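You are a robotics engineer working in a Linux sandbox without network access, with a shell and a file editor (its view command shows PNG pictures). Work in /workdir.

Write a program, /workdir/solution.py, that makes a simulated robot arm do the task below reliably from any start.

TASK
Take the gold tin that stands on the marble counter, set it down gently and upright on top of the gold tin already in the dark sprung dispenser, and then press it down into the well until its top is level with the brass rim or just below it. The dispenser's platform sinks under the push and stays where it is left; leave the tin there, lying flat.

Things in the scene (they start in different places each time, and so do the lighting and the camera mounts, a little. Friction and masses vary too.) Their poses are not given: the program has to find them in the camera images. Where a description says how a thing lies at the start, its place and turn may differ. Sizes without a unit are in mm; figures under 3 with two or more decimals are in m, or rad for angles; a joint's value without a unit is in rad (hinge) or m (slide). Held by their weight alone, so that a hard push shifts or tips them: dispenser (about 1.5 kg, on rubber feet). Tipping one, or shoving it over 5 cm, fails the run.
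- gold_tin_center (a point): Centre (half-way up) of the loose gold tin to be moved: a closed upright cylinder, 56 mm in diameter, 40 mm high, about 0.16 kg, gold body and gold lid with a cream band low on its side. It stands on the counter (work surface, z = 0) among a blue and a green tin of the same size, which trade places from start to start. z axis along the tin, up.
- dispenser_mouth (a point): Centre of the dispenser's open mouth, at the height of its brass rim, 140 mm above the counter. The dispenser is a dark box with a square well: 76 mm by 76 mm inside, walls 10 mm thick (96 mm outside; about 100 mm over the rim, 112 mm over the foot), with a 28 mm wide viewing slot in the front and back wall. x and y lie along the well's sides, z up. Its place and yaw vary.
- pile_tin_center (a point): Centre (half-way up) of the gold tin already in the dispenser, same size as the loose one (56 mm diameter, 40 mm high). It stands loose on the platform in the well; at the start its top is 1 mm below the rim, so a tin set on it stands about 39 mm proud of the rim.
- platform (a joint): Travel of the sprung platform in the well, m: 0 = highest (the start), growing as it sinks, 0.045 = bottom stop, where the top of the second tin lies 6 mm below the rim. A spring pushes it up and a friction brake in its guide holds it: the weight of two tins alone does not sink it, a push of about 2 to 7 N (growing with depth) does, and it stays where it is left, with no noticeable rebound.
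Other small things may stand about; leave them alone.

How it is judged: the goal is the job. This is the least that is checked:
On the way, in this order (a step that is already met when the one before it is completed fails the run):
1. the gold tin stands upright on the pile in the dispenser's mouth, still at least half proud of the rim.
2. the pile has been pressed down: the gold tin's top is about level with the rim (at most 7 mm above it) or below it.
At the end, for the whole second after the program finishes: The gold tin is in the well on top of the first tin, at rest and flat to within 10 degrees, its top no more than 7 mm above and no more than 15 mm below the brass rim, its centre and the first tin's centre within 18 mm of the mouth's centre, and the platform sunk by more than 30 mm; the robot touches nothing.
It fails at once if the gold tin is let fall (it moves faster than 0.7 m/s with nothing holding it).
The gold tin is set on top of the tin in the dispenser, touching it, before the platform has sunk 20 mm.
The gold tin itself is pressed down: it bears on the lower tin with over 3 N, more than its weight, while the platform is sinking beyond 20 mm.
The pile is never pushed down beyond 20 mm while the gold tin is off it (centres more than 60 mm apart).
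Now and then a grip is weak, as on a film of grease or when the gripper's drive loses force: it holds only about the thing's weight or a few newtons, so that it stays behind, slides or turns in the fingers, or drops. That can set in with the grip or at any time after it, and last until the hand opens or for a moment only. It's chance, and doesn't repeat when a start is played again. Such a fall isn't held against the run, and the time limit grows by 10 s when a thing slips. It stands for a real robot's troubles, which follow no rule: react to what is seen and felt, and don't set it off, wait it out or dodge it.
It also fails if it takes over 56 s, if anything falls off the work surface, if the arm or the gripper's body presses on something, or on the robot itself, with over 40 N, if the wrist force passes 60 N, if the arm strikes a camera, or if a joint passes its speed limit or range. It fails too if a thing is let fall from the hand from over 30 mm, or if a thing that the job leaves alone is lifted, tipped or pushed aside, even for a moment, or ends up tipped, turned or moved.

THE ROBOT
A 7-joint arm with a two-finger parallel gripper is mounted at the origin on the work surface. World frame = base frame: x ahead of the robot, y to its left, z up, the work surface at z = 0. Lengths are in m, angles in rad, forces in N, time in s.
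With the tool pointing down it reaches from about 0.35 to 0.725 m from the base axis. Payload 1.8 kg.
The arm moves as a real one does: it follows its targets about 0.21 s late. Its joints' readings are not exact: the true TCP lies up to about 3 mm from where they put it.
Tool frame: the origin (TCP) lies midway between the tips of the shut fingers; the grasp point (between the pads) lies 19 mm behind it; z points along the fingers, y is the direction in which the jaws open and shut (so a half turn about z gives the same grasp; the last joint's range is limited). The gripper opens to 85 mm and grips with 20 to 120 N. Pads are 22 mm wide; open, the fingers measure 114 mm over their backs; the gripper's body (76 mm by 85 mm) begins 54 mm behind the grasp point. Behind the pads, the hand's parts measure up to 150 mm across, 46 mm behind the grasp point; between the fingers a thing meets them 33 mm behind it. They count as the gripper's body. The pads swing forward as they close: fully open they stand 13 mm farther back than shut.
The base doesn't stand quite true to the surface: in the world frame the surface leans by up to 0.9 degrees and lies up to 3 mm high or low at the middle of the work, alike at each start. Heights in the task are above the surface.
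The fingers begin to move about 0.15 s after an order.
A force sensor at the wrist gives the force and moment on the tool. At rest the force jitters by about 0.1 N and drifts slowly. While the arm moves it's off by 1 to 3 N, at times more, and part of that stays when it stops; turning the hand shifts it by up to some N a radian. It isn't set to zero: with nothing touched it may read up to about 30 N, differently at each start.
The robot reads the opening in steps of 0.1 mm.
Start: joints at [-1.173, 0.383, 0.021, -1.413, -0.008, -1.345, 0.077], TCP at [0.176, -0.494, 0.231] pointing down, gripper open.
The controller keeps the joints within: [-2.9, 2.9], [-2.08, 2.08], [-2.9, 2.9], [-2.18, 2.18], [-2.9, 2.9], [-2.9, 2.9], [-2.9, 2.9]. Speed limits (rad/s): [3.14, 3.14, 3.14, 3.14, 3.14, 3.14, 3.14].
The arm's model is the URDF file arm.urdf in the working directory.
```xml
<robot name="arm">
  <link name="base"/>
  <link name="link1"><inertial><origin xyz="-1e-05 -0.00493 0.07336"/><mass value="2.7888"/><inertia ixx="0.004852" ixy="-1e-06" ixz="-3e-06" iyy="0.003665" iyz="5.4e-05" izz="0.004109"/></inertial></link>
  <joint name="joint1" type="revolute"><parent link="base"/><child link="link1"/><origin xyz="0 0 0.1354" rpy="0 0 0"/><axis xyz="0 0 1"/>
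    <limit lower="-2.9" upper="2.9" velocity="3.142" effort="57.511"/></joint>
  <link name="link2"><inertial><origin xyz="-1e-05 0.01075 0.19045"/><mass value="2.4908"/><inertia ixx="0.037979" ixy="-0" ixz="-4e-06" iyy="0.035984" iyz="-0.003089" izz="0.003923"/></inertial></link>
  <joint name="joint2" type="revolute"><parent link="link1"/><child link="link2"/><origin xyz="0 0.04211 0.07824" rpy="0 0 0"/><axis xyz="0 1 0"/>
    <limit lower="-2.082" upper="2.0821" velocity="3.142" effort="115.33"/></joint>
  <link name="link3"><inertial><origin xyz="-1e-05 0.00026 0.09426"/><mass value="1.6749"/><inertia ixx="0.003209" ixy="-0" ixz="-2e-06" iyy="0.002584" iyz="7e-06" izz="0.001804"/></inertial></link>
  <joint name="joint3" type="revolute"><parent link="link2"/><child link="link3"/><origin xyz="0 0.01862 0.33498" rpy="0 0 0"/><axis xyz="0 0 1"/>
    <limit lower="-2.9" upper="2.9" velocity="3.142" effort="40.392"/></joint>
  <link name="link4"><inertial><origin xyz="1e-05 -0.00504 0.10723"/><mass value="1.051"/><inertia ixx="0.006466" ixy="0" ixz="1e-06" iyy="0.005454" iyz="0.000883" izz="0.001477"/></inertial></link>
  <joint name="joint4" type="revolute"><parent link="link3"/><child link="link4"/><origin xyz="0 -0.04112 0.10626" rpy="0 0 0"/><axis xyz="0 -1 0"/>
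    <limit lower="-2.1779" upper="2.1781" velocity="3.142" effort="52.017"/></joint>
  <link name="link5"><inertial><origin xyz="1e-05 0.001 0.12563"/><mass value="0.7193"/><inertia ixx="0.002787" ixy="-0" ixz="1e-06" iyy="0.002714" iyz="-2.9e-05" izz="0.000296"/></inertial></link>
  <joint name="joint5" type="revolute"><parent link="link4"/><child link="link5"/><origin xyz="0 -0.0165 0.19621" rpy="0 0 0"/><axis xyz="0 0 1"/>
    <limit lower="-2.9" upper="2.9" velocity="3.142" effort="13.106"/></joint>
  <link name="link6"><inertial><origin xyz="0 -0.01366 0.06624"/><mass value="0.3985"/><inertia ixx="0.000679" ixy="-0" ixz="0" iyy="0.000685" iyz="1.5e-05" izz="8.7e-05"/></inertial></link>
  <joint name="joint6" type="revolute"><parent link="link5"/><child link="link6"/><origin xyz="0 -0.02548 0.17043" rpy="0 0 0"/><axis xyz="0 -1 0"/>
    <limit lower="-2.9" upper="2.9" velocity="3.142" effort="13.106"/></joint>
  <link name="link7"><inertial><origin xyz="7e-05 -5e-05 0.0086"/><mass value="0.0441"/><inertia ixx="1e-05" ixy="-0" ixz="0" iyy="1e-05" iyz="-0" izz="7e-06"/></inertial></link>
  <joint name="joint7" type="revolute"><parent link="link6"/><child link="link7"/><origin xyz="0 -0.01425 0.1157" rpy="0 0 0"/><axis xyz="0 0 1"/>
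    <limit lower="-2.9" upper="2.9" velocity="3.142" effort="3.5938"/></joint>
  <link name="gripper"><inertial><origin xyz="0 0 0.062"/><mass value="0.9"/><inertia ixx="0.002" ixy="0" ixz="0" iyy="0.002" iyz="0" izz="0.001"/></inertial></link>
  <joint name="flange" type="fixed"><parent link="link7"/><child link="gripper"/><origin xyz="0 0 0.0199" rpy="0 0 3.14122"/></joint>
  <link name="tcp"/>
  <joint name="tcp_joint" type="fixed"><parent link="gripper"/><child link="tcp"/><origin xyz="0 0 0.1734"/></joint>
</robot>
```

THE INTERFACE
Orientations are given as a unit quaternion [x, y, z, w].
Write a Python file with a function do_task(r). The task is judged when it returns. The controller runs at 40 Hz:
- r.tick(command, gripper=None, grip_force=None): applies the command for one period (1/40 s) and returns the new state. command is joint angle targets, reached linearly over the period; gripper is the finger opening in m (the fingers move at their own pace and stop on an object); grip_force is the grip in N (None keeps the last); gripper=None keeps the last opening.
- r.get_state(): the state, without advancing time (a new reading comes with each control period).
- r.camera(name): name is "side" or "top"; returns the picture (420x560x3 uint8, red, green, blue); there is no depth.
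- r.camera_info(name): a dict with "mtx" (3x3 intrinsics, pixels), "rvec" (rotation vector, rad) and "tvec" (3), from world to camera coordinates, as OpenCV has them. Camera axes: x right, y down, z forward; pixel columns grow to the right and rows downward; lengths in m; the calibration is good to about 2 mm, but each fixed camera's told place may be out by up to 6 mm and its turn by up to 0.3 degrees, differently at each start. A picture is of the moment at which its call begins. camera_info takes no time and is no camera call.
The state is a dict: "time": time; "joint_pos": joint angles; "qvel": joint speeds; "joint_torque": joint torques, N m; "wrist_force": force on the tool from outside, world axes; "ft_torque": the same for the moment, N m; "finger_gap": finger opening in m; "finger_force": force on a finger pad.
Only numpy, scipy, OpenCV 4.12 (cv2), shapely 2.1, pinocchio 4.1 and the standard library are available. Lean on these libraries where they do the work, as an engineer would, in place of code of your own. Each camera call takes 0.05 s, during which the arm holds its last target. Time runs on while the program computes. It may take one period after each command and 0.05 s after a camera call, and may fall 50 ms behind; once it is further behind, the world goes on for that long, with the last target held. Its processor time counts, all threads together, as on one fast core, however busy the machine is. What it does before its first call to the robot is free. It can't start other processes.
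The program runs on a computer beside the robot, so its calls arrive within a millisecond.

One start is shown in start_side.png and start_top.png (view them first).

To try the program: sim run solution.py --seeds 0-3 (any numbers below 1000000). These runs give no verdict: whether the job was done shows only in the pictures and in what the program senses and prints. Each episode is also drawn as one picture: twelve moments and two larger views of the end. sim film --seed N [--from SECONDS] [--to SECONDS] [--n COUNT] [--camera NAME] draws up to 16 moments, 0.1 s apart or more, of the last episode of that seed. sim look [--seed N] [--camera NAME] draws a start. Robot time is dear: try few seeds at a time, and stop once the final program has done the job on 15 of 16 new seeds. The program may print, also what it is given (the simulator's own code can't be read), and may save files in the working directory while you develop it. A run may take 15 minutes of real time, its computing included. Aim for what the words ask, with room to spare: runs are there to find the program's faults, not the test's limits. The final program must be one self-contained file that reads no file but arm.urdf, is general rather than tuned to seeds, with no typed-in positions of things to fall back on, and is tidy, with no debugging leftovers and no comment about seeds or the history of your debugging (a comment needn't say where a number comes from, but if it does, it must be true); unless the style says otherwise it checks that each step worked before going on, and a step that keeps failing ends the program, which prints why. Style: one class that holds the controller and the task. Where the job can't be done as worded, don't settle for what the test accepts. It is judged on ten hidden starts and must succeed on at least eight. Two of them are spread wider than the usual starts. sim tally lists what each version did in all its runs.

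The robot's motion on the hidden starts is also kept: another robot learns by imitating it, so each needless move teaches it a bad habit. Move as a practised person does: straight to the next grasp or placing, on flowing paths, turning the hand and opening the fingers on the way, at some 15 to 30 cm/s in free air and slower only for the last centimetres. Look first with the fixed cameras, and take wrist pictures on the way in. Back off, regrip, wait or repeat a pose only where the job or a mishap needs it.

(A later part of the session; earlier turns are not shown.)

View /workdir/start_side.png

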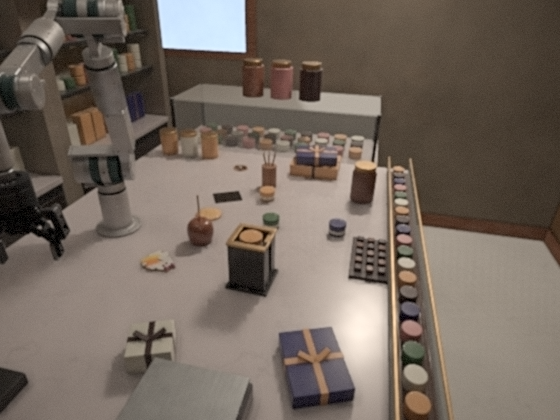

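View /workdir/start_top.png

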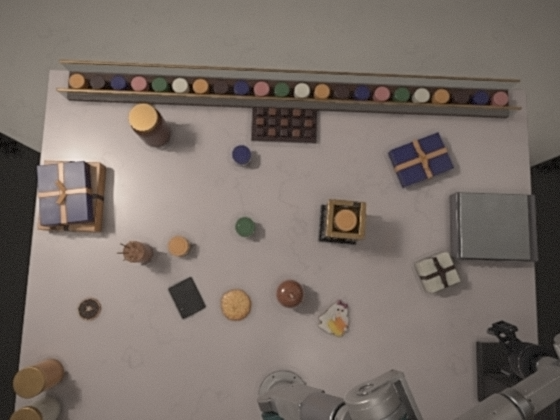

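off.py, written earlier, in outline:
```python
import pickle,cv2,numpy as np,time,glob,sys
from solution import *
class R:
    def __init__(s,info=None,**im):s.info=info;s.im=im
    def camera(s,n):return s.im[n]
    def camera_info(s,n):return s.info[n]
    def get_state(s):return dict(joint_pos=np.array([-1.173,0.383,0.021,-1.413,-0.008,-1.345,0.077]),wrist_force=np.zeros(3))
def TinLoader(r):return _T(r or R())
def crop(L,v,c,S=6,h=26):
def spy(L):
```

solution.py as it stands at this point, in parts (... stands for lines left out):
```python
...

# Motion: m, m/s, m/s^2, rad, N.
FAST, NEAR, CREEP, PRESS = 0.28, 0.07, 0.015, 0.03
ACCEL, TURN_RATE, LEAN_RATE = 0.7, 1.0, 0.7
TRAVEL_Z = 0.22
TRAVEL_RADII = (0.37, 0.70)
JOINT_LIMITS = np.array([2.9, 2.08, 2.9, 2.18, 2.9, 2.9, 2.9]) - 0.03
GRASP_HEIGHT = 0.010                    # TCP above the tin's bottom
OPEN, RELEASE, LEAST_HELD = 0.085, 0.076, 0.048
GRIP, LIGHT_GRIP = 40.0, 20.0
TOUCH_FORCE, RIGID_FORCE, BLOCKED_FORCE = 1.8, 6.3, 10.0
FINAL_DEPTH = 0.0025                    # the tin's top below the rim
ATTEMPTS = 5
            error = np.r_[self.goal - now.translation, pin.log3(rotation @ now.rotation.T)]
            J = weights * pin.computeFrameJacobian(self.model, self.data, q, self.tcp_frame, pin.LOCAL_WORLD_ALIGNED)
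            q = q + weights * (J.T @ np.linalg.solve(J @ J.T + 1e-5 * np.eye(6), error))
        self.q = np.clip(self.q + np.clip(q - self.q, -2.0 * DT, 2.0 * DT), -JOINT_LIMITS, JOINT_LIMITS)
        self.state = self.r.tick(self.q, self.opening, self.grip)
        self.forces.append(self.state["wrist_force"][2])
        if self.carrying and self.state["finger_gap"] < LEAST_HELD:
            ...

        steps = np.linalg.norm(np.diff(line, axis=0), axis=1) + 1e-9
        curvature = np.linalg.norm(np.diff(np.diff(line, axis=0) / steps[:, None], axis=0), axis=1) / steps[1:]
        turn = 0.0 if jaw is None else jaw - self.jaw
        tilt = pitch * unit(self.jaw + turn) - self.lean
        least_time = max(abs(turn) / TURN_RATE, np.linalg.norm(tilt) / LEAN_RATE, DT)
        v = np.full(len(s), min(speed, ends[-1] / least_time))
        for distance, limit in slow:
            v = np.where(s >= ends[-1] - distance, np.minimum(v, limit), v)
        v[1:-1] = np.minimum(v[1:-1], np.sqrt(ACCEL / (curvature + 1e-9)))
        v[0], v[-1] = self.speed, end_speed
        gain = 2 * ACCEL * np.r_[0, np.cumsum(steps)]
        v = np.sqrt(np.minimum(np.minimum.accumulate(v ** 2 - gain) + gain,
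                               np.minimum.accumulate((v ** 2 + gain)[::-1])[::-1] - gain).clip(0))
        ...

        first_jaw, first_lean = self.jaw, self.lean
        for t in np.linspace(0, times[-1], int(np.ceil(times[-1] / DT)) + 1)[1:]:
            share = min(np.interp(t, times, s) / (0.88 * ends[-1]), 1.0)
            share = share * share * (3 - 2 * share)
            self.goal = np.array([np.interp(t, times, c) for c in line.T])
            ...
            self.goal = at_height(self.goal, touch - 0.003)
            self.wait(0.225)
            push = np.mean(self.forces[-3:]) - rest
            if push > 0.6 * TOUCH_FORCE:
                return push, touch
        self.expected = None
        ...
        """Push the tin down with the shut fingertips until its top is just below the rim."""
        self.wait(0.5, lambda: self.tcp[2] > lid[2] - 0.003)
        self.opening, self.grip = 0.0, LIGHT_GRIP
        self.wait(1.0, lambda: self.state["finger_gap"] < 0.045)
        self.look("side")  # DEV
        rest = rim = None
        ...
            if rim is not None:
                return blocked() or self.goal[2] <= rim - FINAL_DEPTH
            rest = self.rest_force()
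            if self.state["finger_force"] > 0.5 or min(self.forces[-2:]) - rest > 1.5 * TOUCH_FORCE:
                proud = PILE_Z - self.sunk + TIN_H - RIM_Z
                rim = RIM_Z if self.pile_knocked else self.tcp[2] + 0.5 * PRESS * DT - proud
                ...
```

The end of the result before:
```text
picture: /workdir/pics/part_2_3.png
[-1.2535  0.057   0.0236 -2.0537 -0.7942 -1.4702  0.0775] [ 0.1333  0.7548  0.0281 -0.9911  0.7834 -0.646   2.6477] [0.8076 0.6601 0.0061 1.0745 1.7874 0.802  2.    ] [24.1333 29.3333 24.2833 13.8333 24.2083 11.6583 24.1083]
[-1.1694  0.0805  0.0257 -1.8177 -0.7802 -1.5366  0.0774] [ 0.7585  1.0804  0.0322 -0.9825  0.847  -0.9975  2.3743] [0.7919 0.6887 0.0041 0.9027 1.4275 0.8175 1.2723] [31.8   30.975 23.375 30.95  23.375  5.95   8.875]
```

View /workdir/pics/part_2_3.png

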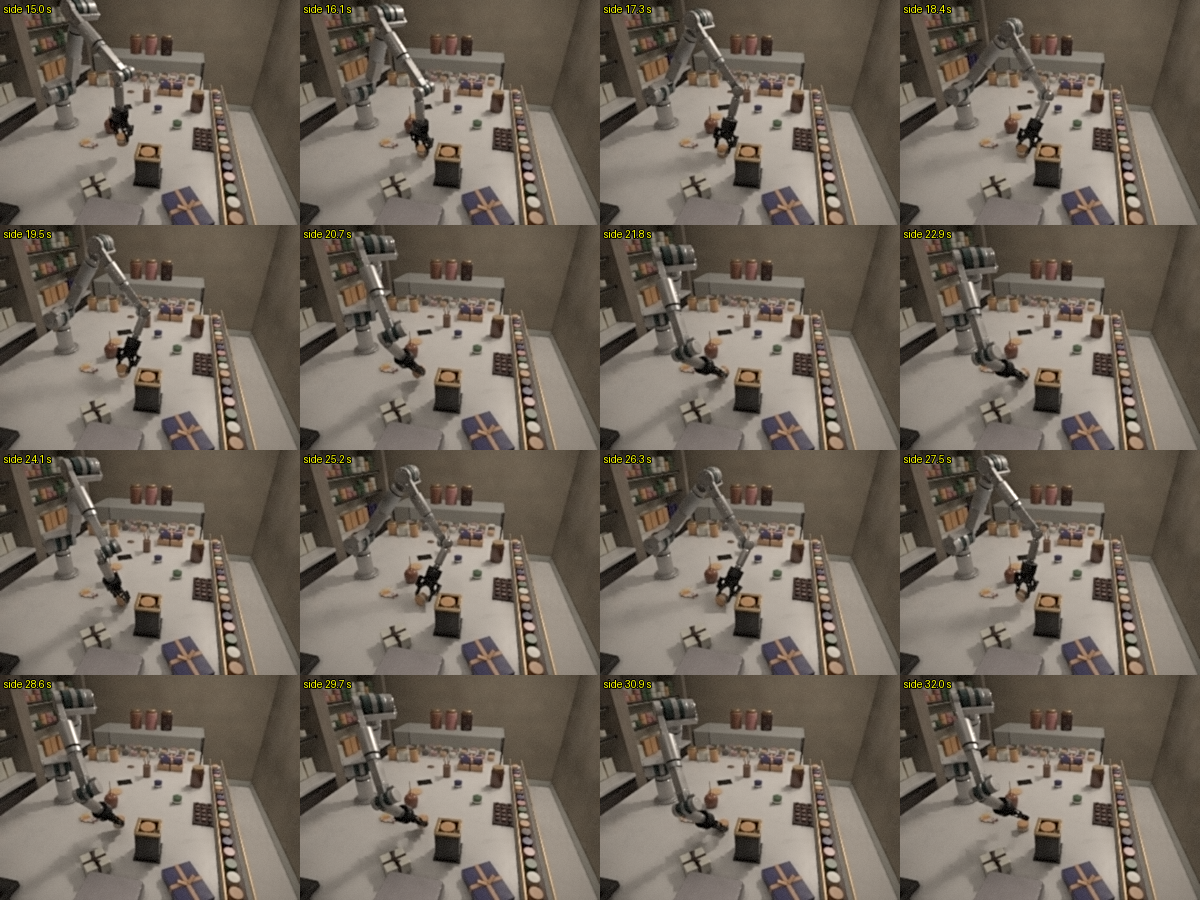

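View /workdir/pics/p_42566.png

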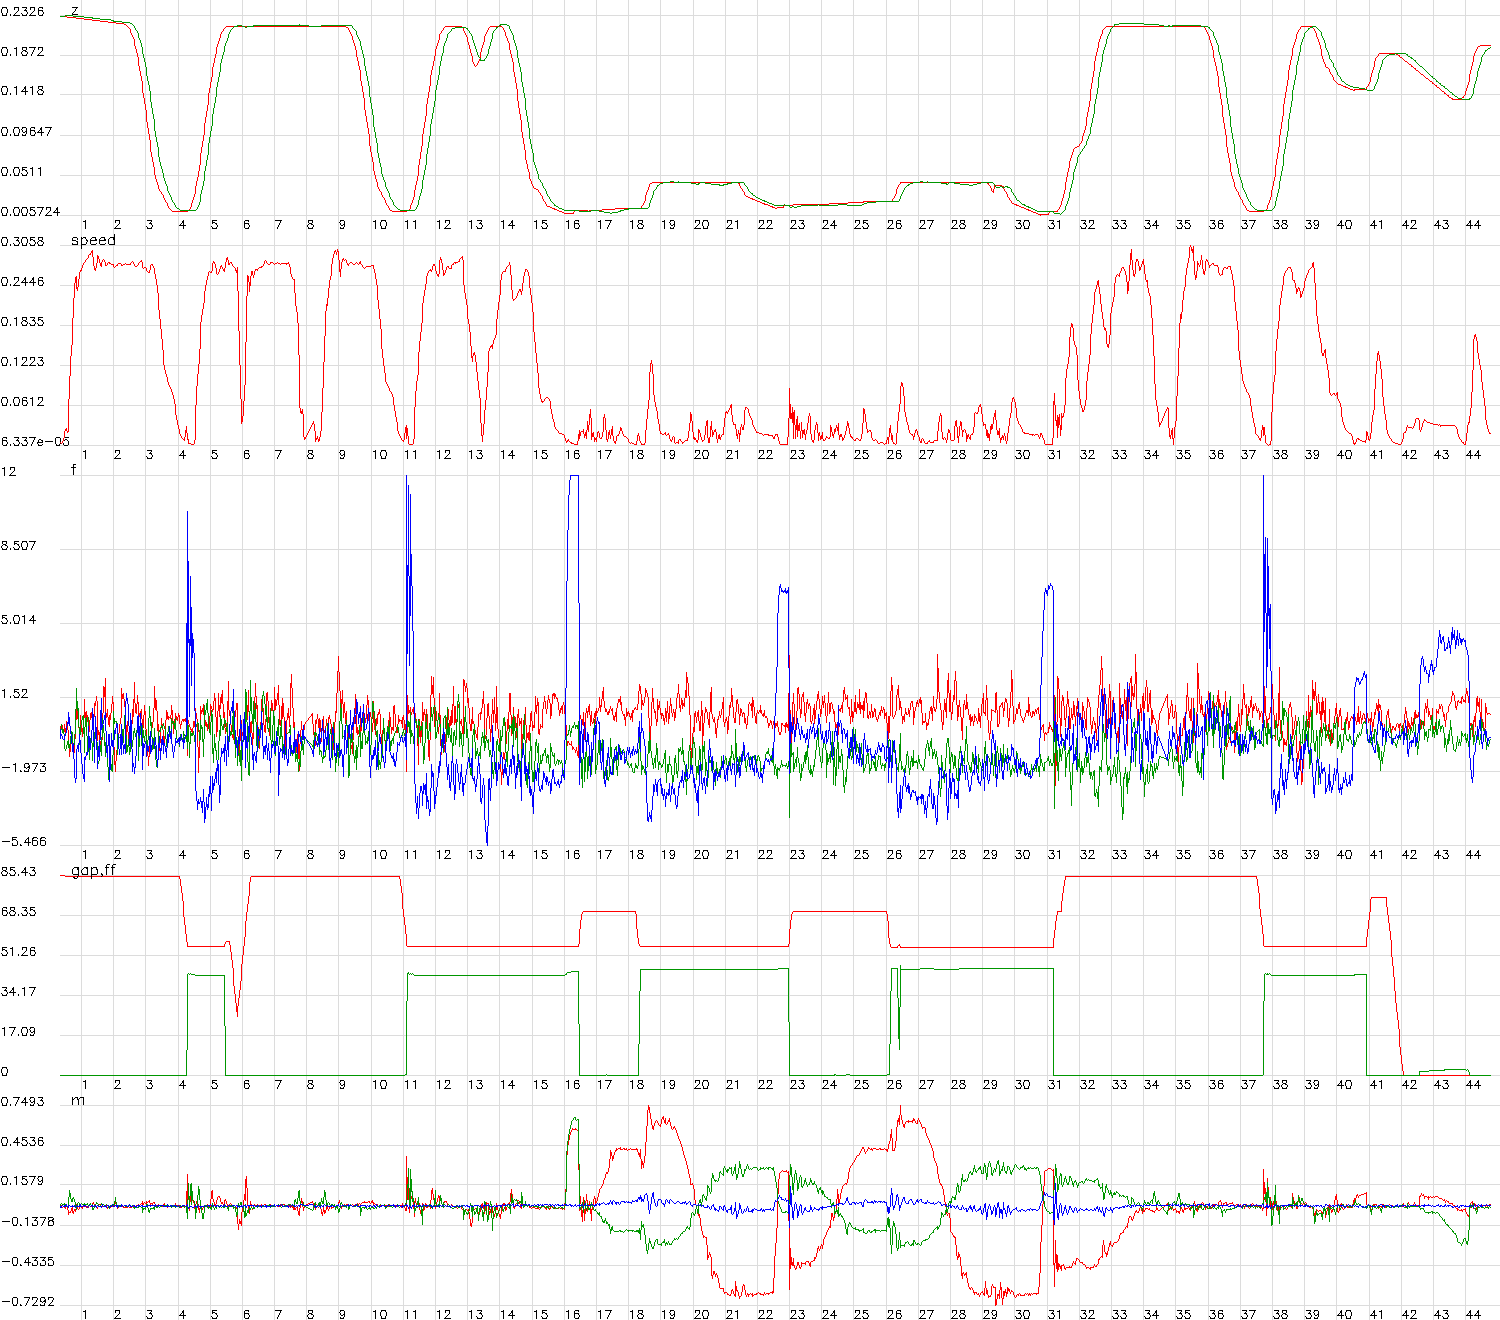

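```bash
cd /workdir; python - <<'E'
s=open("solution.py").read()
def rep(a,b):
    global s
    assert s.count(a)==1,a
    s=s.replace(a,b)
rep("        turn = 0.0 if jaw is None","        s = np.r_[0, np.cumsum(steps)]\n        turn = 0.0 if jaw is None")
rep("min(speed, ends[-1] / least_time)","min(speed, s[-1] / least_time)")
rep("s >= ends[-1] - distance","s >= s[-1] - distance")
rep("gain = 2 * ACCEL * np.r_[0, np.cumsum(steps)]","gain = 2 * ACCEL * s")
rep("(0.88 * ends[-1])","(0.88 * s[-1])")
rep("0.7, 1.0, 0.7","0.7, 1.0, 0.65")
rep("= 1.8, 6.3, 10.0","= 2.0, 6.3, 10.0")
rep("if push > 0.6 * TOUCH_FORCE:","if push > TOUCH_FORCE:")
rep("rest > 1.5 * TOUCH_FORCE","rest > TOUCH_FORCE + 0.7")
rep('finger_gap"] < 0.045)','finger_gap"] < 0.065)')
rep("""        self.q = np.clip(self.q + np.clip(q - self.q, -2.0 * DT, 2.0 * DT), -JOINT_LIMITS, JOINT_LIMITS)
""","""        q = np.clip(q, -JOINT_LIMITS, JOINT_LIMITS)
        if np.linalg.norm(self.pose(q).translation - self.goal) > 0.010:
            raise Failure("the place is out of the arm's reach")
        self.q = self.q + np.clip(q - self.q, -JOINT_SPEED * DT, JOINT_SPEED * DT)
""")
rep("2.9, 2.9, 2.9]) - 0.03\n","2.9, 2.9, 2.9]) - 0.015\nJOINT_SPEED = 2.2\n")
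open("solution.py","w").write(s)
E
python - <<'E'
from off import *
class RR(R):
    def tick(s,q,*a):return dict(joint_pos=q,wrist_force=np.zeros(3))
for r in (.34,.35,.36,.37,.73,.745,.76,.78):
    L=TinLoader(RR());L.mouth=np.array([.5,-.2,.14])
    try:
        g=at_height(r*unit(.3),.01);L.move(L.route(g),jaw=3.3);e=np.linalg.norm(L.tcp-g);L.move(L.route(at_height(r*unit(-.3),.175)));print(r,e,L.q)
    except Failure as f:print(r,f,L.goal)
E
cat solution.py | sed -n 1,420p
```

```bash
cd /workdir; sed -n '420,$p' solution.py
```

```text
0.34 the place is out of the arm's reach [0.3314 0.1025 0.0585]
0.35 the place is out of the arm's reach [0.3377 0.1045 0.0465]
0.36 the place is out of the arm's reach [0.3447 0.1066 0.0275]
0.37 0.006404838994543272 [-0.2216  0.0937  0.0224 -1.9556 -0.0024 -1.0923  1.2146]
0.73 4.90331160490551e-14 [-0.2561  0.9618  0.0234 -0.5571 -0.0192 -1.6228  1.1691]
0.745 9.08233102189924e-14 [-0.2554  1.0355  0.0235 -0.4083 -0.0204 -1.6979  1.1667]
0.76 2.2019936551017434e-13 [-0.2535  1.1593  0.0237 -0.1491 -0.0225 -1.8332  1.1629]
0.78 the place is out of the arm's reach [ 0.7362 -0.2277  0.1803]
"""Set the loose gold tin on the pile in the sprung dispenser and press it down to the rim.

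The cameras' told poses are out by about as much as the tin's play in the well, so the tin is
placed by differences within one camera. The jaws shut across the side camera's line of sight:
along that line the tin stays where the top camera saw it relative to the mouth, and across it
the side camera compares the held tin with the mouth on the way in. Heights come from touch.
"""
from types import SimpleNamespace

import cv2
import numpy as np
import pinocchio as pin
from scipy.linalg import null_space
from scipy.ndimage import distance_transform_edt, map_coordinates
from shapely import affinity, box, get_coordinates

DT = 1 / 40
UP = np.array([0.0, 0.0, 1.0])
FLAT = np.array([1.0, 1.0, 0.0])

# The things, m.
TIN_R, TIN_H = 0.028, 0.040
BAND_DEPTH, BAND_END = 0.018, 0.033     # the cream band, from the lid
RIM_Z, PILE_Z = 0.140, 0.139
WELL_HALF, RIM_HALF = 0.038, 0.050

# The open hand's outline (x along the jaws) at two heights while it grasps the tin on the counter.
FINGER_Z, BODY_Z = 0.03, 0.08
HAND_OUTLINE = {FINGER_Z: box(-0.057, -0.011, 0.057, 0.011),
                BODY_Z: box(-0.075, -0.020, 0.075, 0.020) | box(-0.043, -0.038, 0.043, 0.038)}
MARGIN = 0.018

# The plan view in which things are sought, and the least scores that count as seen.
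MAP_RES = 0.003
MAP_CORNER = np.array([0.15, -0.60])
MAP_SIZE = (230, 400)
SEARCH_RADII = (0.30, 0.78)
DISPENSER_SCORE, TIN_SCORE, SIDE_CONTRAST, LIKENESS = 0.07, 0.12, 0.05, 0.7

# Motion: m, m/s, m/s^2, rad, N.
FAST, NEAR, CREEP, PRESS = 0.28, 0.07, 0.015, 0.03
ACCEL, TURN_RATE, LEAN_RATE = 0.7, 1.0, 0.65
TRAVEL_Z = 0.22
TRAVEL_RADII = (0.37, 0.70)
JOINT_LIMITS = np.array([2.9, 2.08, 2.9, 2.18, 2.9, 2.9, 2.9]) - 0.015
JOINT_SPEED = 2.2
GRASP_HEIGHT = 0.010                    # TCP above the tin's bottom
OPEN, RELEASE, LEAST_HELD = 0.085, 0.076, 0.048
GRIP, LIGHT_GRIP = 40.0, 20.0
TOUCH_FORCE, RIGID_FORCE, BLOCKED_FORCE = 2.0, 6.3, 10.0
FINAL_DEPTH = 0.0025                    # the tin's top below the rim
ATTEMPTS = 5


class Mishap(Exception):
    """A step went wrong; the job may be taken up again from wherever the tin now is."""


class Failure(Exception):
    """The job cannot go on."""


def unit(angle):
    """Level unit vector(s) at the given heading(s)."""
    return np.stack([np.cos(angle), np.sin(angle), np.zeros_like(angle)], axis=-1)


def heading(vector):
    return np.arctan2(vector[1], vector[0])


def span(vector):
    """Level length of a vector."""
    return np.hypot(vector[0], vector[1])


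def at_height(point, z):
    return point * FLAT + z * UP


class TinLoader:
    """Perception, arm control and the task's steps."""

    def __init__(self, r):
        cv2.setNumThreads(1)
        self.r = r
        self.model = pin.buildModelFromUrdf("arm.urdf")
        self.data = self.model.createData()
        self.tcp_frame = self.model.getFrameId("tcp")
        self.cells = np.dstack([MAP_CORNER + np.moveaxis(np.indices(MAP_SIZE), 0, -1) * MAP_RES, np.zeros(MAP_SIZE)])
        radii = np.linalg.norm(self.cells, axis=2)
        self.searched = (radii > SEARCH_RADII[0]) & (radii < SEARCH_RADII[1])

        # What is commanded: joints, TCP, the jaws' heading and the tool's lean from straight down.
        self.state = r.get_state()
        self.q = np.array(self.state["joint_pos"], float)
        start = self.pose(self.q)
        self.goal = start.translation
        self.jaw = heading(start.rotation[:, 1]) % (2 * np.pi)
        self.lean = pin.log3(start.rotation @ self.facing(self.jaw).T)
        self.speed = 0.0
        self.opening, self.grip = OPEN, GRIP
        self.carrying = False
        self.forces = [self.state["wrist_force"][2]]

        # What is known of the scene; survey() fills it in.
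        self.mouth = self.side_mouth = self.well_yaw = self.sight = self.top_error = None
        self.scenery = None             # the top picture's gold without the loose tin
        self.room = {}
        self.expected = None            # the lid's place if the tin is let go with next to no fall
        self.sunk = 0.0                 # how far setting the tin down has sunk the platform
        self.pile_knocked = False       # the platform may have sunk by more than that
        self.may_be_inverted = False    # the tin has fallen, and its band has not been seen since

    # ------------------------------------------------------------------ pictures

    def look(self, name):
        """Take a picture and scale its colours so that the counter is white (1, 1, 1)."""
        image = self.r.camera(name).astype(np.float32)
        info = self.r.camera_info(name)
        rotation = cv2.Rodrigues(np.asarray(info["rvec"], float))[0]
        shift = np.asarray(info["tvec"], float).ravel()
        view = SimpleNamespace(P=np.asarray(info["mtx"]) @ np.c_[rotation, shift], eye=-rotation.T @ shift)
        pixels = self.project(view, self.cells[::8, ::8][self.searched[::8, ::8]])
        u, v = np.clip(pixels, 0, np.array(image.shape[1::-1]) - 1).astype(int).T
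        counter = image[v, u]
        counter = counter[counter.sum(1) >= np.median(counter.sum(1))]
        view.rgb = cv2.GaussianBlur(image, (0, 0), 0.6) / np.median(counter, axis=0)
        red, green, blue = cv2.split(view.rgb)
        view.gold = np.minimum(red - blue, 2.2 * (green - blue))
        view.hue = view.gold / (red + 0.15)             # much the same in light and shade
        view.light = red
        return view

    @staticmethod
    def project(view, points):
        h = points @ view.P[:, :3].T + view.P[:, 3]
        return h[..., :2] / h[..., 2:]

    @staticmethod
    def sample(layer, pixels):
        return map_coordinates(layer, pixels.T[::-1], order=1, mode="nearest")

    @staticmethod
    def under_pixel(view, pixel, z):
        """The point at height z that shows at a pixel."""
        ray = np.linalg.solve(view.P[:, :3], [*pixel, 1.0])
        return view.eye + ray * (z - view.eye[2]) / ray[2]

    def along_sight(self, view, point, z):
        """The point at height z on the same line of sight."""
        return self.under_pixel(view, self.project(view, point), z)

    @staticmethod
    def plan_view(view, layer, z):
        """Resample a picture layer on the level plane at height z; rows run along x."""
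        to_world = np.array([[0, MAP_RES, MAP_CORNER[0]], [MAP_RES, 0, MAP_CORNER[1]], [0, 0, z], [0, 0, 1]])
        return cv2.warpPerspective(layer, view.P @ to_world, MAP_SIZE[::-1],
                                   flags=cv2.INTER_LINEAR | cv2.WARP_INVERSE_MAP, borderMode=cv2.BORDER_REPLICATE)

    @staticmethod
    def ring(plan, radius):
        """For every cell of a plan view, twelve values on a circle about it, lowest first."""
        steps = np.rint(radius / MAP_RES * unit(np.arange(12) * np.pi / 6)[:, :2]).astype(int)
        return np.sort([np.roll(plan, step, axis=(0, 1)) for step in steps], axis=0)

    def best_cell(self, score):
        return np.unravel_index(np.argmax(np.where(self.searched, score, -np.inf)), MAP_SIZE)

    def fit_edges(self, view, centre, edges, reach):
        """Slide a thing's edges up to reach pixels to where they match the picture best.

        Each edge is (layer, points about centre, tangents, directions in which the layer falls).
        Returns where that puts the centre, at its given height, and the mean contrast.
        """
        probes = []
        for layer, points, tangents, falling in edges:
            pixels = self.project(view, centre + points)
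            along = self.project(view, centre + points + 1e-3 * tangents) - pixels
            away = self.project(view, centre + points + 1e-3 * falling) - pixels
            normals = along[:, ::-1] * [1, -1] / np.linalg.norm(along, axis=1, keepdims=True)
            probes.append((layer, pixels, 0.9 * normals * np.sign(np.sum(normals * away, axis=1, keepdims=True))))

        shift = np.zeros(2)
        for extent, step in ((reach, 0.75), (0.6, 0.15)):
            ticks = np.arange(-round(extent / step), round(extent / step) + 1) * step
            trials = shift + np.stack(np.meshgrid(ticks, ticks), -1).reshape(-1, 1, 2)
            falls = np.concatenate([self.sample(layer, trials + pixels - normals)
                                    - self.sample(layer, trials + pixels + normals)
                                    for layer, pixels, normals in probes])
            contrast = np.mean(0.3 * np.tanh(falls / 0.3), axis=0)
            shift = trials[np.argmax(contrast), 0]
        return self.under_pixel(view, self.project(view, centre) + shift, centre[2]), contrast.max()

    @staticmethod
    def arc(layer, middle, half_angle, depth=0.0):
        """An edge round part of a standing tin, depth below its lid."""
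        angles = middle + np.linspace(-half_angle, half_angle, 18)
        return layer, TIN_R * unit(angles) - depth * UP, unit(angles + np.pi / 2), unit(angles)

    @staticmethod
    def flanks(layer, sight, top, bottom):
        """The upright edges left and right of a standing tin, between two heights above its lid."""
        sides = np.repeat(unit(sight + np.array([-0.5, 0.5]) * np.pi), 8, axis=0)
        heights = np.tile(np.linspace(top, bottom, 8), 2)
        return layer, TIN_R * sides + np.outer(heights, UP), np.tile(UP, (16, 1)), sides

    @staticmethod
    def rim(layer, yaw, centre=0.0):
        """The brass rim's inner edge."""
        sides = np.repeat(yaw + np.arange(4) * np.pi / 2, 10)
        along = np.tile(np.linspace(-0.85, 0.85, 10), 4)[:, None]
        tangents = unit(sides + np.pi / 2)
        return layer, centre + WELL_HALF * (unit(sides) + along * tangents), tangents, -unit(sides)

    def fit_tin_from_side(self, side, lid, reach, held=False):
        """Fit the gold part of a standing tin, and for a held one the dark fingers beside it."""
        sight = heading(lid - side.eye)
        edges = [self.arc(side.hue, sight, 1.3), self.arc(side.hue, sight + np.pi, 1.1, BAND_DEPTH),
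                 self.flanks(side.hue, sight, 0, -BAND_DEPTH)]
        if held:
            edges.append(self.flanks(side.light, sight, 0.004, -BAND_DEPTH))
        return self.fit_edges(side, lid, edges, reach)

    def find_dispenser(self, top):
        """The mouth's centre, its yaw and the pile's lid: a bright disc in a dark gap in a square rim."""
        light = self.plan_view(top, np.minimum(top.light, 1.1), RIM_Z)
        score = (np.minimum(self.ring(light, 0.7 * TIN_R)[0], self.ring(light, WELL_HALF + 0.009)[3])
                 - self.ring(light, TIN_R + 0.005)[6])
        lid, fits = self.arc(top.light, 0, 0.95 * np.pi), []
        for _ in range(3):
            place = self.cells[self.best_cell(score)]
            score[self.cells_near(place, RIM_HALF)] = -np.inf
            fits.append(self.fit_edges(top, at_height(place, PILE_Z), [lid], 2.25))
        pile, lid_contrast = max(fits, key=lambda fit: fit[1])
        yaws = np.radians(np.arange(0, 90, 4.5))
        fits = [self.fit_edges(top, at_height(pile, RIM_Z), [self.rim(top.light, yaw)], 3) for yaw in yaws]
        (mouth, contrast), yaw = max(zip(fits, yaws), key=lambda pair: pair[0][1])
        if min(lid_contrast, contrast) < DISPENSER_SCORE:
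            raise Failure("the dispenser is not to be seen")
        return mouth, yaw, pile

    def cells_near(self, point, radius):
        return np.linalg.norm(self.cells - point * FLAT, axis=2) < radius

    def find_tin(self, top):
        """The lid of the best tin-sized gold disc on the counter, as the top camera places it, and its score."""
        gold = cv2.blur(self.plan_view(top, top.gold, TIN_H), (3, 3))
        around = np.maximum(self.ring(gold, 1.35 * TIN_R), 0)
        score = np.minimum(gold, self.ring(gold, 0.7 * TIN_R)[0]) - 1.5 * around[5:11].mean(axis=0)
        score[self.cells_near(self.along_sight(top, self.mouth - self.top_error, TIN_H), RIM_HALF)] = -np.inf
        cell = self.best_cell(score)
        return self.fit_lid(top, at_height(self.cells[cell], TIN_H)), score[cell]

    def fit_lid(self, top, lid):
        """Fit a standing tin's outline in the top picture."""
        sight = heading(lid - top.eye)
        edges = [self.arc(top.gold, sight, 1.5), self.arc(top.gold, sight + np.pi, 1.5, BAND_DEPTH)]
        return self.fit_edges(top, lid, edges, 2.25)[0]

    def match_tin(self, view, layer, centre, axis, reach):
        """Match a drawing of the tin, its lid facing along axis; returns the likeness and the centre."""
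        zoom, half = 3, 20
        corner = self.project(view, centre) - half
        drawing = np.zeros((2 * half * zoom,) * 2, np.float32)
        angles = np.linspace(0, 2 * np.pi, 24)
        circle = TIN_R * np.c_[np.cos(angles), np.sin(angles)] @ null_space(axis[None]).T
        parts = [(0, BAND_DEPTH, 1.0), (BAND_DEPTH, BAND_END, 0.3), (BAND_END, TIN_H, 1.0)]
        for *depths, gold in parts[::-1] if axis @ (view.eye - centre) > 0 else parts:
            points = np.concatenate([centre + circle + (TIN_H / 2 - depth) * axis for depth in depths])
            pixels = np.rint((self.project(view, points) - corner) * zoom).astype(np.int32)
            cv2.fillConvexPoly(drawing, cv2.convexHull(pixels), gold)
        to_picture = np.c_[np.eye(2) / zoom, corner - reach]
        window = cv2.warpAffine(layer, to_picture, (2 * (half + reach) * zoom,) * 2,
                                flags=cv2.INTER_LINEAR | cv2.WARP_INVERSE_MAP)
        x, y, w, h = np.add(cv2.boundingRect(np.uint8(drawing > 0)), np.array([-2, -2, 4, 4]) * zoom).clip(0)
        drawing = cv2.GaussianBlur(drawing, (0, 0), zoom)[y:y + h, x:x + w]
        window = window[y:y + h + 2 * reach * zoom, x:x + w + 2 * reach * zoom]
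        _, likeness, _, shift = cv2.minMaxLoc(cv2.matchTemplate(window, drawing, cv2.TM_CCOEFF_NORMED))
        return likeness, self.under_pixel(view, corner + half - reach + np.array(shift) / zoom, centre[2])

    def find_fallen_tin(self, top):
        """The centre and axis of the gold thing that is new on the counter, or (None, None)."""
        new = np.maximum(top.gold - self.scenery, 0)
        amount = cv2.blur(self.plan_view(top, new, TIN_R), (15, 15))
        amount[self.cells_near(self.along_sight(top, self.mouth - self.top_error, TIN_R), RIM_HALF + 0.01)] = 0
        cell = self.best_cell(amount)
        poses = [(TIN_H / 2, UP)] + [(TIN_R, axis) for axis in unit(np.radians(np.arange(0.0, 360.0, 10.0)))]
        (likeness, centre), axis = max(((self.match_tin(top, new, at_height(self.cells[cell], z), axis, 5), axis)
                                        for z, axis in poses), key=lambda pair: pair[0][0])
        print("fallen", likeness, amount[cell], centre, axis)  # DEV
        return (centre, axis) if likeness > LIKENESS and amount[cell] > TIN_SCORE else (None, None)

    def is_inverted(self, side, lid):
        """Whether the cream band of the held tin is nearer its top than its bottom."""
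        front = self.as_side_sees(lid) + TIN_R * unit(self.sight + np.pi + np.linspace(-0.8, 0.8, 12))
        upper, lower = (self.sample(side.hue, self.project(side, front - share * TIN_H * UP)).mean()
                        for share in (1 / 3, 2 / 3))
        print("upper/lower", upper, lower)  # DEV
        return upper < lower

    def clutter(self, view, z):
        """The plan cells at height z through which a camera sees something coloured or dark."""
        rgb = self.plan_view(view, view.rgb, z)
        high, low = rgb.max(axis=2), rgb.min(axis=2)
        coloured = (low < 0.86 * high) | (rgb[..., 0] < 0.94 * high)
        return ((coloured & (low < 1.1)) | (high < 0.5)).astype(np.uint8)

    def map_room(self, top, side, tin):
        """Map, at the hand's heights, each plan cell's distance to the nearest thing other than the tin."""
        for z in HAND_OUTLINE:
            clutter = cv2.morphologyEx(self.clutter(top, z), cv2.MORPH_OPEN, np.ones((3, 3)))
            if z > TIN_H:
                rgb = self.plan_view(top, top.rgb, z)
                other_tins = cv2.dilate(np.uint8(rgb[..., 0] < 0.9 * rgb.max(axis=2)), np.ones((7, 7)))
                clutter &= cv2.dilate(self.clutter(side, z), np.ones((9, 9))) & (other_tins == 0)
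            clutter[self.cells_near(self.along_sight(top, at_height(tin, TIN_R), z), TIN_R + 0.013)] = 0
            self.room[z] = distance_transform_edt(clutter == 0) * MAP_RES

    def survey(self):
        """Find the dispenser and return the loose tin's lid."""
        top, side = self.look("top"), self.look("side")
        mouth, self.well_yaw, pile = self.find_dispenser(top)
        self.sight = heading(mouth - side.eye)
        edges = [self.arc(side.light, self.sight, np.pi / 2), self.arc(side.light, self.sight + np.pi, np.pi / 2),
                 self.rim(side.light, self.well_yaw, mouth - pile)]
        seen, contrast = self.fit_edges(side, pile, edges, 7.5)
        if contrast < SIDE_CONTRAST:
            raise Failure("the side camera does not show the dispenser where the top camera does")
        self.side_mouth = mouth + seen - pile
        # The cameras count alike across the side camera's sight; along it that camera sees poorly.
        along, across = self.split(self.side_mouth - mouth)
        self.top_error = 0.2 * along + 0.5 * across
        self.mouth = mouth + self.top_error
        lid, score = self.find_tin(top)
        if score < TIN_SCORE:
            raise Failure("no gold tin is to be seen on the counter")
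        self.scenery = cv2.dilate(np.maximum(top.gold, 0), np.ones((2, 2)))
        cv2.circle(self.scenery, self.project(top, lid).astype(int).tolist(), 15, 0, cv2.FILLED)
        return self.locate_tin(top, side, lid)

    def room_at(self, z, points):
        """The free distance about points (x, y, ...) at one of the hand's heights."""
        cells = (points[..., :2] - self.top_error[:2] - MAP_CORNER) / MAP_RES
        return map_coordinates(self.room[z], np.moveaxis(cells, -1, 0), order=1, mode="nearest")

    def split(self, offset):
        """An offset's level parts along and across the side camera's sight of the mouth."""
        along = unit(self.sight) * (offset @ unit(self.sight))
        return along, offset * FLAT - along

    def as_side_sees(self, point):
        return point + self.side_mouth - self.mouth

    def locate_tin(self, top, side, lid):
        """Map the free room about a tin seen from the top, and place its lid with both cameras."""
        self.map_room(top, side, lid)
        lid = lid + self.top_error
        seen, contrast = self.fit_tin_from_side(side, self.as_side_sees(lid), 4)
        if contrast > SIDE_CONTRAST:
            across = unit(heading(lid - side.eye) + np.pi / 2)
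            lid = lid + 0.5 * across * ((seen - self.as_side_sees(lid)) @ across)
        return lid

    def tin_standing_at(self, side, lid, reach):
        """Where the side camera shows the tin standing near the given lid place, or None."""
        seen, contrast = self.fit_tin_from_side(side, self.as_side_sees(lid), reach)
        return lid + seen - self.as_side_sees(lid) if contrast > SIDE_CONTRAST else None

    # ------------------------------------------------------------------ arm

    def pose(self, q):
        pin.framesForwardKinematics(self.model, self.data, np.asarray(q, float))
        return self.data.oMf[self.tcp_frame].copy()

    @property
    def tcp(self):
        return self.pose(self.state["joint_pos"]).translation

    @staticmethod
    def facing(jaw):
        """The tool pointing down with its jaws along the heading jaw."""
        return np.column_stack([unit(jaw + np.pi / 2), unit(jaw), -UP])

    def tick(self):
        """Command the present goal for one period; the third joint is all but left still."""
        rotation = pin.exp3(self.lean) @ self.facing(self.jaw)
        weights = np.array([1, 1, 0.05, 1, 1, 1, 1])
        q = self.q
        for _ in range(3):
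            now = self.pose(q)
            error = np.r_[self.goal - now.translation, pin.log3(rotation @ now.rotation.T)]
            J = weights * pin.computeFrameJacobian(self.model, self.data, q, self.tcp_frame, pin.LOCAL_WORLD_ALIGNED)
            q = q + weights * (J.T @ np.linalg.solve(J @ J.T + 1e-5 * np.eye(6), error))
        q = np.clip(q, -JOINT_LIMITS, JOINT_LIMITS)
        if np.linalg.norm(self.pose(q).translation - self.goal) > 0.010:
            raise Failure("the place is out of the arm's reach")
        self.q = self.q + np.clip(q - self.q, -JOINT_SPEED * DT, JOINT_SPEED * DT)
        self.state = self.r.tick(self.q, self.opening, self.grip)
        self.forces.append(self.state["wrist_force"][2])
        if self.carrying and self.state["finger_gap"] < LEAST_HELD:
            raise Mishap("the tin slipped out of the fingers")

    def wait(self, seconds, until=lambda: False):
        """Hold the goal; returns whether the condition was met in time."""
        self.speed = 0.0
        for _ in range(round(seconds / DT)):
            if until():
                return True
            self.tick()
        return until()

    def move(self, points, speed=FAST, slow=(), jaw=None, pitch=0.0, blend=0.15, end_speed=0.0,
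             until=lambda: False):
        """Flow through the points with rounded corners, turning the hand on the way.

        slow lists (distance from the end, speed limit); pitch is the tool's final lean about the
        jaws' line. Returns whether until() cut the move short.
        """
        points = np.array([self.goal, *points])
```

```text
        points = np.array([self.goal, *points])
        points = points[np.r_[True, np.linalg.norm(np.diff(points, axis=0), axis=1) > 1e-4]]
        if len(points) < 2:
            return False
        legs = np.diff(points, axis=0)
        lengths = np.linalg.norm(legs, axis=1)
        ends = np.cumsum(lengths)
        s = np.linspace(0, ends[-1], max(int(ends[-1] / 0.001), 8))
        line = np.column_stack([np.interp(s, np.r_[0, ends], c) for c in points.T])
        room = 0.5 * lengths
        room[[0, -1]] = 0.8 * lengths[[0, -1]]
        for i in range(len(legs) - 1):
            cut = min(blend, room[i], room[i + 1])
            bend = legs[i + 1] / lengths[i + 1] - legs[i] / lengths[i]
            line += np.outer(np.maximum(cut - abs(s - ends[i]), 0) ** 2 / (4 * cut), bend)

        steps = np.linalg.norm(np.diff(line, axis=0), axis=1) + 1e-9
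        curvature = np.linalg.norm(np.diff(np.diff(line, axis=0) / steps[:, None], axis=0), axis=1) / steps[1:]
        s = np.r_[0, np.cumsum(steps)]
        turn = 0.0 if jaw is None else jaw - self.jaw
        tilt = pitch * unit(self.jaw + turn) - self.lean
        least_time = max(abs(turn) / TURN_RATE, np.linalg.norm(tilt) / LEAN_RATE, DT)
        v = np.full(len(s), min(speed, s[-1] / least_time))
        for distance, limit in slow:
            v = np.where(s >= s[-1] - distance, np.minimum(v, limit), v)
        v[1:-1] = np.minimum(v[1:-1], np.sqrt(ACCEL / (curvature + 1e-9)))
        v[0], v[-1] = self.speed, end_speed
        gain = 2 * ACCEL * s
        v = np.sqrt(np.minimum(np.minimum.accumulate(v ** 2 - gain) + gain,
                               np.minimum.accumulate((v ** 2 + gain)[::-1])[::-1] - gain).clip(0))
        times = np.r_[0, np.cumsum(2 * steps / (v[1:] + v[:-1]))]

        first_jaw, first_lean = self.jaw, self.lean
        for t in np.linspace(0, times[-1], int(np.ceil(times[-1] / DT)) + 1)[1:]:
            share = min(np.interp(t, times, s) / (0.88 * s[-1]), 1.0)
            share = share * share * (3 - 2 * share)
            self.goal = np.array([np.interp(t, times, c) for c in line.T])
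            self.jaw, self.lean = first_jaw + share * turn, first_lean + share * tilt
            self.tick()
            if until():
                self.speed = 0.0
                return True
        self.speed = end_speed
        return False

    def route(self, target):
        """Points that lead up to the travel height, round the base and down onto the target."""
        def within_reach(point):
            return at_height(point * np.clip(span(point), *TRAVEL_RADII) / span(point), TRAVEL_Z)

        first, last = within_reach(self.goal), within_reach(target)
        points = [first] if self.goal[2] < TRAVEL_Z - 0.01 else []
        leg = (last - first) * FLAT
        nearest = first + leg * np.clip(-(first @ leg) / (leg @ leg + 1e-9), 0, 1)
        if span(nearest) < TRAVEL_RADII[0] - 0.02:
            points.append(within_reach(nearest))
        return points + [last, target]

    def jaw_cost(self, jaw, place):
        """The cost of turning the jaws to a heading at a place; infinite beyond the last joint's range."""
        wrist = self.q[6] + heading(place) - heading(self.goal) - (jaw - self.jaw)
        return abs(jaw - self.jaw) if abs(wrist) < JOINT_LIMITS[6] - 0.2 else np.inf

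    def nearest_jaw(self, jaw, place):
        """Of the headings that put the jaws on the same line, the handiest."""
        return min(jaw + np.arange(-3, 4) * np.pi, key=lambda option: self.jaw_cost(option, place))

    def rest_force(self):
        """The upward wrist force over the last half second, leaving out the newest readings."""
        return np.median(self.forces[-20:-3] or self.forces)

    # ------------------------------------------------------------------ task

    def choose_jaw(self, lid):
        """The jaw heading nearest to across the side camera's sight that keeps the hand clear."""
        def placed(shape, angle, centre):
            return affinity.translate(affinity.rotate(shape, angle, (0, 0), use_radians=True), *centre[:2])

        dispenser = placed(box(-RIM_HALF, -RIM_HALF, RIM_HALF, RIM_HALF), self.well_yaw, self.mouth)

        def cost(jaw):
            gaps = []
            for z, outline in HAND_OUTLINE.items() if lid[2] < RIM_Z else ():
                outline = placed(outline, jaw, lid)
                gaps.append(self.room_at(z, get_coordinates(outline.segmentize(0.01))).min())
                gaps.append(outline.distance(dispenser) - np.sqrt(outline.intersection(dispenser).area))
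            crowding = sum(max(MARGIN - gap, 0) for gap in gaps) / MARGIN
            return 3 * crowding + abs(np.cos(jaw - self.sight)) + 0.05 * self.jaw_cost(jaw, lid)

        return min(self.sight + np.radians(np.arange(-90.0, 360.0, 10.0)), key=cost)

    def pick(self, lid, jaw):
        """Come down round the tin and grip it."""
        grasp = lid + (GRASP_HEIGHT - TIN_H) * UP
        self.opening = OPEN
        print("pick", self.state["time"], lid, self.mouth, np.degrees(jaw - self.sight))  # DEV
        self.expected = lid
        rest_moment = np.array(self.state["ft_torque"])

        def blocked():
            return self.forces[-1] - self.rest_force() > 0.7 * BLOCKED_FORCE

        points = self.route(grasp) if span(grasp - self.goal) > 0.015 else [grasp]
        blend = np.clip(span(lid - self.mouth) - 0.05, 0.03, 0.15)
        if self.move(points, slow=[(0.025, NEAR)], jaw=jaw, blend=blend, until=blocked):
            if self.tcp[2] > lid[2]:
                raise Failure("something stands in the hand's way")
            # The wrist's moment tells which finger it is, and so which way the cameras are out.
            moment = self.state["ft_torque"] - rest_moment
            shift = 0.009 * unit(self.jaw) * np.sign(np.cross(UP, moment) @ unit(self.jaw))
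            self.top_error, self.mouth, self.expected = self.top_error + shift, self.mouth + shift, lid + shift
            raise Mishap("a finger came down on the tin's lid")
        self.wait(0.5, lambda: np.linalg.norm(self.tcp - grasp) < 0.008)
        self.close()

    def close(self):
        """Shut the fingers lightly, so that they centre the tin without jamming it down, then grip."""
        self.opening, self.grip = 0.0, LIGHT_GRIP
        self.wait(1.0, lambda: self.state["finger_force"] > 0.5 * LIGHT_GRIP)
        self.grip = GRIP
        if abs(self.state["finger_gap"] - 2 * TIN_R) > 2 * TIN_R - LEAST_HELD:
            self.expected = None
            raise Mishap("the fingers did not shut on the tin")
        if self.state["finger_force"] < 0.25 * LIGHT_GRIP:
            raise Mishap("the grip is too weak to lift the tin")
        self.carrying = True

    def held_offset(self, side, lid):
        """How far off the mouth's centre the side camera shows the held tin, or None if unclear."""
        seen, contrast = self.fit_tin_from_side(side, self.as_side_sees(lid), 9, held=True)
        return (seen - self.side_mouth) * FLAT if contrast > SIDE_CONTRAST else None

    def carry(self):
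        """Bring the tin in over the mouth; returns the TCP at which it should meet the pile."""
        seat = at_height(self.mouth, PILE_Z - self.sunk + GRASP_HEIGHT)
        turned = abs(np.cos(self.jaw - self.sight))
        self.move(self.route(seat + 0.025 * UP), jaw=self.nearest_jaw(self.sight + np.pi / 2, seat), end_speed=NEAR)
        lid, side = self.tcp + (TIN_H - GRASP_HEIGHT) * UP, self.look("side")
        if self.may_be_inverted and self.is_inverted(side, lid):
            self.stand_up(-UP)
            raise Mishap("the tin was upside down and has been turned over")
        self.may_be_inverted = False
        offset = self.held_offset(side, lid)
        if offset is None:
            return seat
        along, across = self.split(offset - (lid - self.mouth))
        print("hover", along @ unit(self.sight), across @ unit(self.sight + np.pi / 2))  # DEV
        # Along the sight the picture is the poorer guide, unless the jaws have moved the tin that way.
        return seat - across - 0.6 * turned * along * min(1.0, 0.010 / (span(along) + 1e-9))

    def lower(self, seat, pitch=0.0):
        """Lower the tin until it bears on something; returns the push and the TCP's height at first touch."""
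        heights = [self.tcp[2]]

        def touching():
            heights.append(self.tcp[2])
            return min(self.forces[-2:]) - self.rest_force() > TOUCH_FORCE

        while self.move([at_height(seat, min(seat[2] + 0.006, self.goal[2])), seat - 0.014 * UP],
                        NEAR, slow=[(0.020, CREEP)], pitch=pitch, until=touching):
            rest, touch = self.rest_force(), np.mean(heights[-3:-1])
            self.goal = at_height(self.goal, touch - 0.003)
            self.wait(0.225)
            push = np.mean(self.forces[-3:]) - rest
            if push > TOUCH_FORCE:
                return push, touch
        self.expected = None
        raise Mishap("the tin met nothing on its way down")

    def set_down(self, seat):
        """Stand the tin on the pile, which yields where the rim would not; returns the place of its lid."""
        for _ in range(3):
            push, touch = self.lower(seat)
            print("push", push, touch, self.tcp)  # DEV
            if push < RIGID_FORCE or touch - self.tcp[2] > 0.0012:
                self.sunk += touch - self.goal[2]
                self.carrying = False
                return at_height(self.goal, PILE_Z - self.sunk + TIN_H)
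            offset = self.held_offset(self.look("side"), at_height(self.goal, RIM_Z + TIN_H))
            if offset is None:
                break
            print("the tin came down on the rim: shifting it")
            seat = at_height(self.goal - offset, touch)
            self.move([at_height(self.goal, touch + 0.008), seat + 0.008 * UP], NEAR)
        raise Failure("the tin cannot be brought clear of the rim")

    def let_go(self, lid):
        """Open the fingers and rise past the lid."""
        self.opening = RELEASE
        self.wait(0.1)
        self.move([at_height(self.goal, lid[2] + 0.013)])
        if self.state["finger_gap"] < 2 * TIN_R + 0.005:
            raise Failure("the fingers did not open")

    def press(self, lid):
        """Push the tin down with the shut fingertips until its top is just below the rim."""
        self.wait(0.5, lambda: self.tcp[2] > lid[2] - 0.003)
        self.opening, self.grip = 0.0, LIGHT_GRIP
        self.wait(1.0, lambda: self.state["finger_gap"] < 0.065)
        self.look("side")  # DEV
        rest = rim = None

        def blocked():
            return rim is not None and self.forces[-1] - rest > BLOCKED_FORCE

        def done():
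            nonlocal rest, rim
            if rim is not None:
                return blocked() or self.goal[2] <= rim - FINAL_DEPTH
            rest = self.rest_force()
            if self.state["finger_force"] > 0.5 or min(self.forces[-2:]) - rest > TOUCH_FORCE + 0.7:
                proud = PILE_Z - self.sunk + TIN_H - RIM_Z
                rim = RIM_Z if self.pile_knocked else self.tcp[2] + 0.5 * PRESS * DT - proud
                print("touch", self.tcp[2], rim)  # DEV
            return self.goal[2] < RIM_Z + 0.008

        self.move([at_height(lid, RIM_Z - 0.015)], PRESS, until=done)
        if rim is None:
            self.expected = None
            raise Mishap("the fingers found no tin on the pile")
        if not blocked():
            self.goal = at_height(self.goal, rim - FINAL_DEPTH)
            self.wait(0.6, lambda: blocked() or self.tcp[2] < self.goal[2] + 0.001)
        level = self.tcp[2]
        print("press", level, self.sunk, self.forces[-1] - rest)  # DEV
        self.goal = at_height(self.goal, level)
        # Stopping short of the felt rim is no fault if it was the platform's bottom stop.
        if level > max(rim, RIM_Z) or level > RIM_Z + 0.005:
            self.sunk, self.expected = 0.0, at_height(self.mouth, level)
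            raise Mishap("the tin is not down to the rim")

    def withdraw(self):
        """Rise straight up, clear of the tin."""
        self.move([self.goal + 0.06 * UP])
        self.wait(0.3)

    # ------------------------------------------------------------------ mishaps

    def free_spot(self):
        """A place on the counter where the hand can lean to either side of the line from the base."""
        spots = self.cells[::4, ::4].reshape(-1, 3)
        radii = np.linalg.norm(spots, axis=1)
        spots = spots[(radii > 0.44) & (radii < 0.66) & (abs(heading(spots.T)) < 0.7)]
        sweep = np.linspace(-1, 1, 9)[:, None, None] * unit(heading(spots.T) + np.pi / 2)
        spare = np.min([self.room_at(FINGER_Z, spots + 0.03 * sweep) - 0.065,
                        self.room_at(BODY_Z, spots + 0.12 * sweep) - 0.085,
                        np.linalg.norm(spots + 0.12 * sweep - self.mouth * FLAT, axis=2) - 0.15], axis=(0, 1))
        best = np.argmax(np.minimum(spare, 0.02) - 0.01 * np.linalg.norm(spots - self.goal * FLAT, axis=1))
        if spare[best] < 0:
            raise Failure("there is no room to stand the tin up again")
        return spots[best]

    def stand_up(self, axis):
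        """Put the held tin, its lid facing along axis, on a free spot and turn it upright by quarter turns."""
        sign = np.copysign(1.0, axis @ np.cross(unit(self.jaw), UP))
        heights = [TIN_H / 2, TIN_R, TIN_H / 2] if axis[2] < 0 else [TIN_R, TIN_H / 2]
        spot, lean = self.free_spot(), sign * np.pi / 4
        print("spot", spot)  # DEV
        self.expected = None

        def hand(height, pitch):
            """The TCP that holds the tin's centre at this height over the spot."""
            return at_height(spot, height) - pin.exp3(pitch * unit(self.jaw)) @ UP * (TIN_H / 2 - GRASP_HEIGHT)

        def put_down(seat, pitch):
            _, touch = self.lower(seat, pitch)
            self.goal, self.opening, self.carrying = at_height(self.goal, touch), 2 * TIN_R + 0.014, False
            self.wait(0.25)

        self.move(self.route(at_height(spot, GRASP_HEIGHT + 0.025)), jaw=self.nearest_jaw(heading(spot), spot))
        put_down(at_height(spot, GRASP_HEIGHT), 0.0)
        for before, after in zip(heights, heights[1:]):
            self.move([hand(before, 0.0), hand(before, lean)], pitch=lean)
            self.wait(0.2)
            self.close()
            self.move([hand(0.05, lean)], pitch=lean)
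            self.move([hand(0.05, -lean)], pitch=-lean)
            put_down(hand(after, -lean), -lean)
        self.opening = OPEN
        self.move([hand(0.09, -lean)], pitch=-lean)

    def tin_close_by(self):
        """Open the hand; returns the tin's lid if it has barely moved, or None if it must be sought."""
        tcp = self.tcp
        self.goal, self.speed, self.opening = at_height(self.goal, max(self.goal[2], tcp[2])), 0.0, OPEN
        if self.carrying and span(tcp - self.mouth) < 0.02:
            self.expected = at_height(self.mouth, PILE_Z - self.sunk + TIN_H)
        elif self.carrying and self.expected is not None and tcp[2] > self.expected[2] + 0.04:
            self.expected = None
        self.carrying = False
        if self.expected is None:
            return None
        self.move([at_height(self.goal, max(self.goal[2], self.expected[2] + 0.015))])
        self.wait(1.0, lambda: self.state["finger_gap"] > OPEN - 0.005 and self.tcp[2] > self.expected[2])
        lid = self.tin_standing_at(self.look("side"), self.expected, 7)
        if lid is None or lid[2] > RIM_Z:
            return lid
        return self.expected if span(lid - self.expected) < 0.012 else None

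    def seek_tin(self):
        """Swing out of the top camera's way and find the tin; returns the top of a standing tin's place, and its axis."""
        self.may_be_inverted = True
        self.move(self.route(0.42 * unit(heading(self.goal) - 0.9) + TRAVEL_Z * UP), blend=0.05)
        last = None
        for _ in range(12):
            self.wait(0.2)
            top, side = self.look("top"), self.look("side")
            centre, axis = self.find_fallen_tin(top)
            if centre is None:
                lid = self.tin_standing_at(side, at_height(self.mouth, PILE_Z - self.sunk + TIN_H), 10)
                if lid is not None and span(lid - self.mouth) < RIM_HALF:
                    return lid, UP
            elif axis[2] > 0:
                return self.locate_tin(top, side, self.fit_lid(top, at_height(centre, TIN_H))), axis
            elif last is not None and span(centre - last) < 0.002:
                self.map_room(top, side, centre)
                return at_height(centre + self.top_error, TIN_H), axis
            last = centre
        raise Failure("the tin is not to be found at rest within reach")

    def in_mouth(self, lid):
        """Whether a standing tin is on the pile with room to pass the rim."""
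        offset = unit(self.well_yaw + np.array([0, np.pi / 2])) @ (lid - self.mouth)
        return lid[2] > RIM_Z and abs(offset).max() < WELL_HALF - TIN_R - 0.003

    # ------------------------------------------------------------------ the job

    def load(self, lid, axis):
        """Do what is left of the job for a tin whose lid faces along axis."""
        if axis[2] == 0:
            self.pick(lid, self.nearest_jaw(heading(axis) + np.pi / 2, lid))
            self.stand_up(axis)
            raise Mishap("the tin lay on its side and has been stood up")
        if self.in_mouth(lid) and not self.may_be_inverted:
            self.move([lid + 0.013 * UP])
        else:
            self.pick(lid, self.choose_jaw(lid))
            lid = self.set_down(self.carry())
            self.let_go(lid)
        self.press(lid)
        self.withdraw()
        self.look("side")  # DEV

    def run(self):
        lid, axis = self.survey(), UP
        for attempts_left in reversed(range(ATTEMPTS)):
            try:
                return self.load(lid, axis)
            except Mishap as mishap:
                print(mishap)
                print(self.state["time"])  # DEV
            if attempts_left:
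                lid, axis = self.tin_close_by(), UP
                if lid is None:
                    lid, axis = self.seek_tin()
                self.pile_knocked |= lid[2] > RIM_Z
        raise Failure(f"the tin is not loaded after {ATTEMPTS} attempts")


def do_task(r):
    loader = TinLoader(r)
    try:
        loader.run()
        print("done: the tin is pressed down to the rim")
    except Failure as failure:
        print(f"stopped: {failure}")
```

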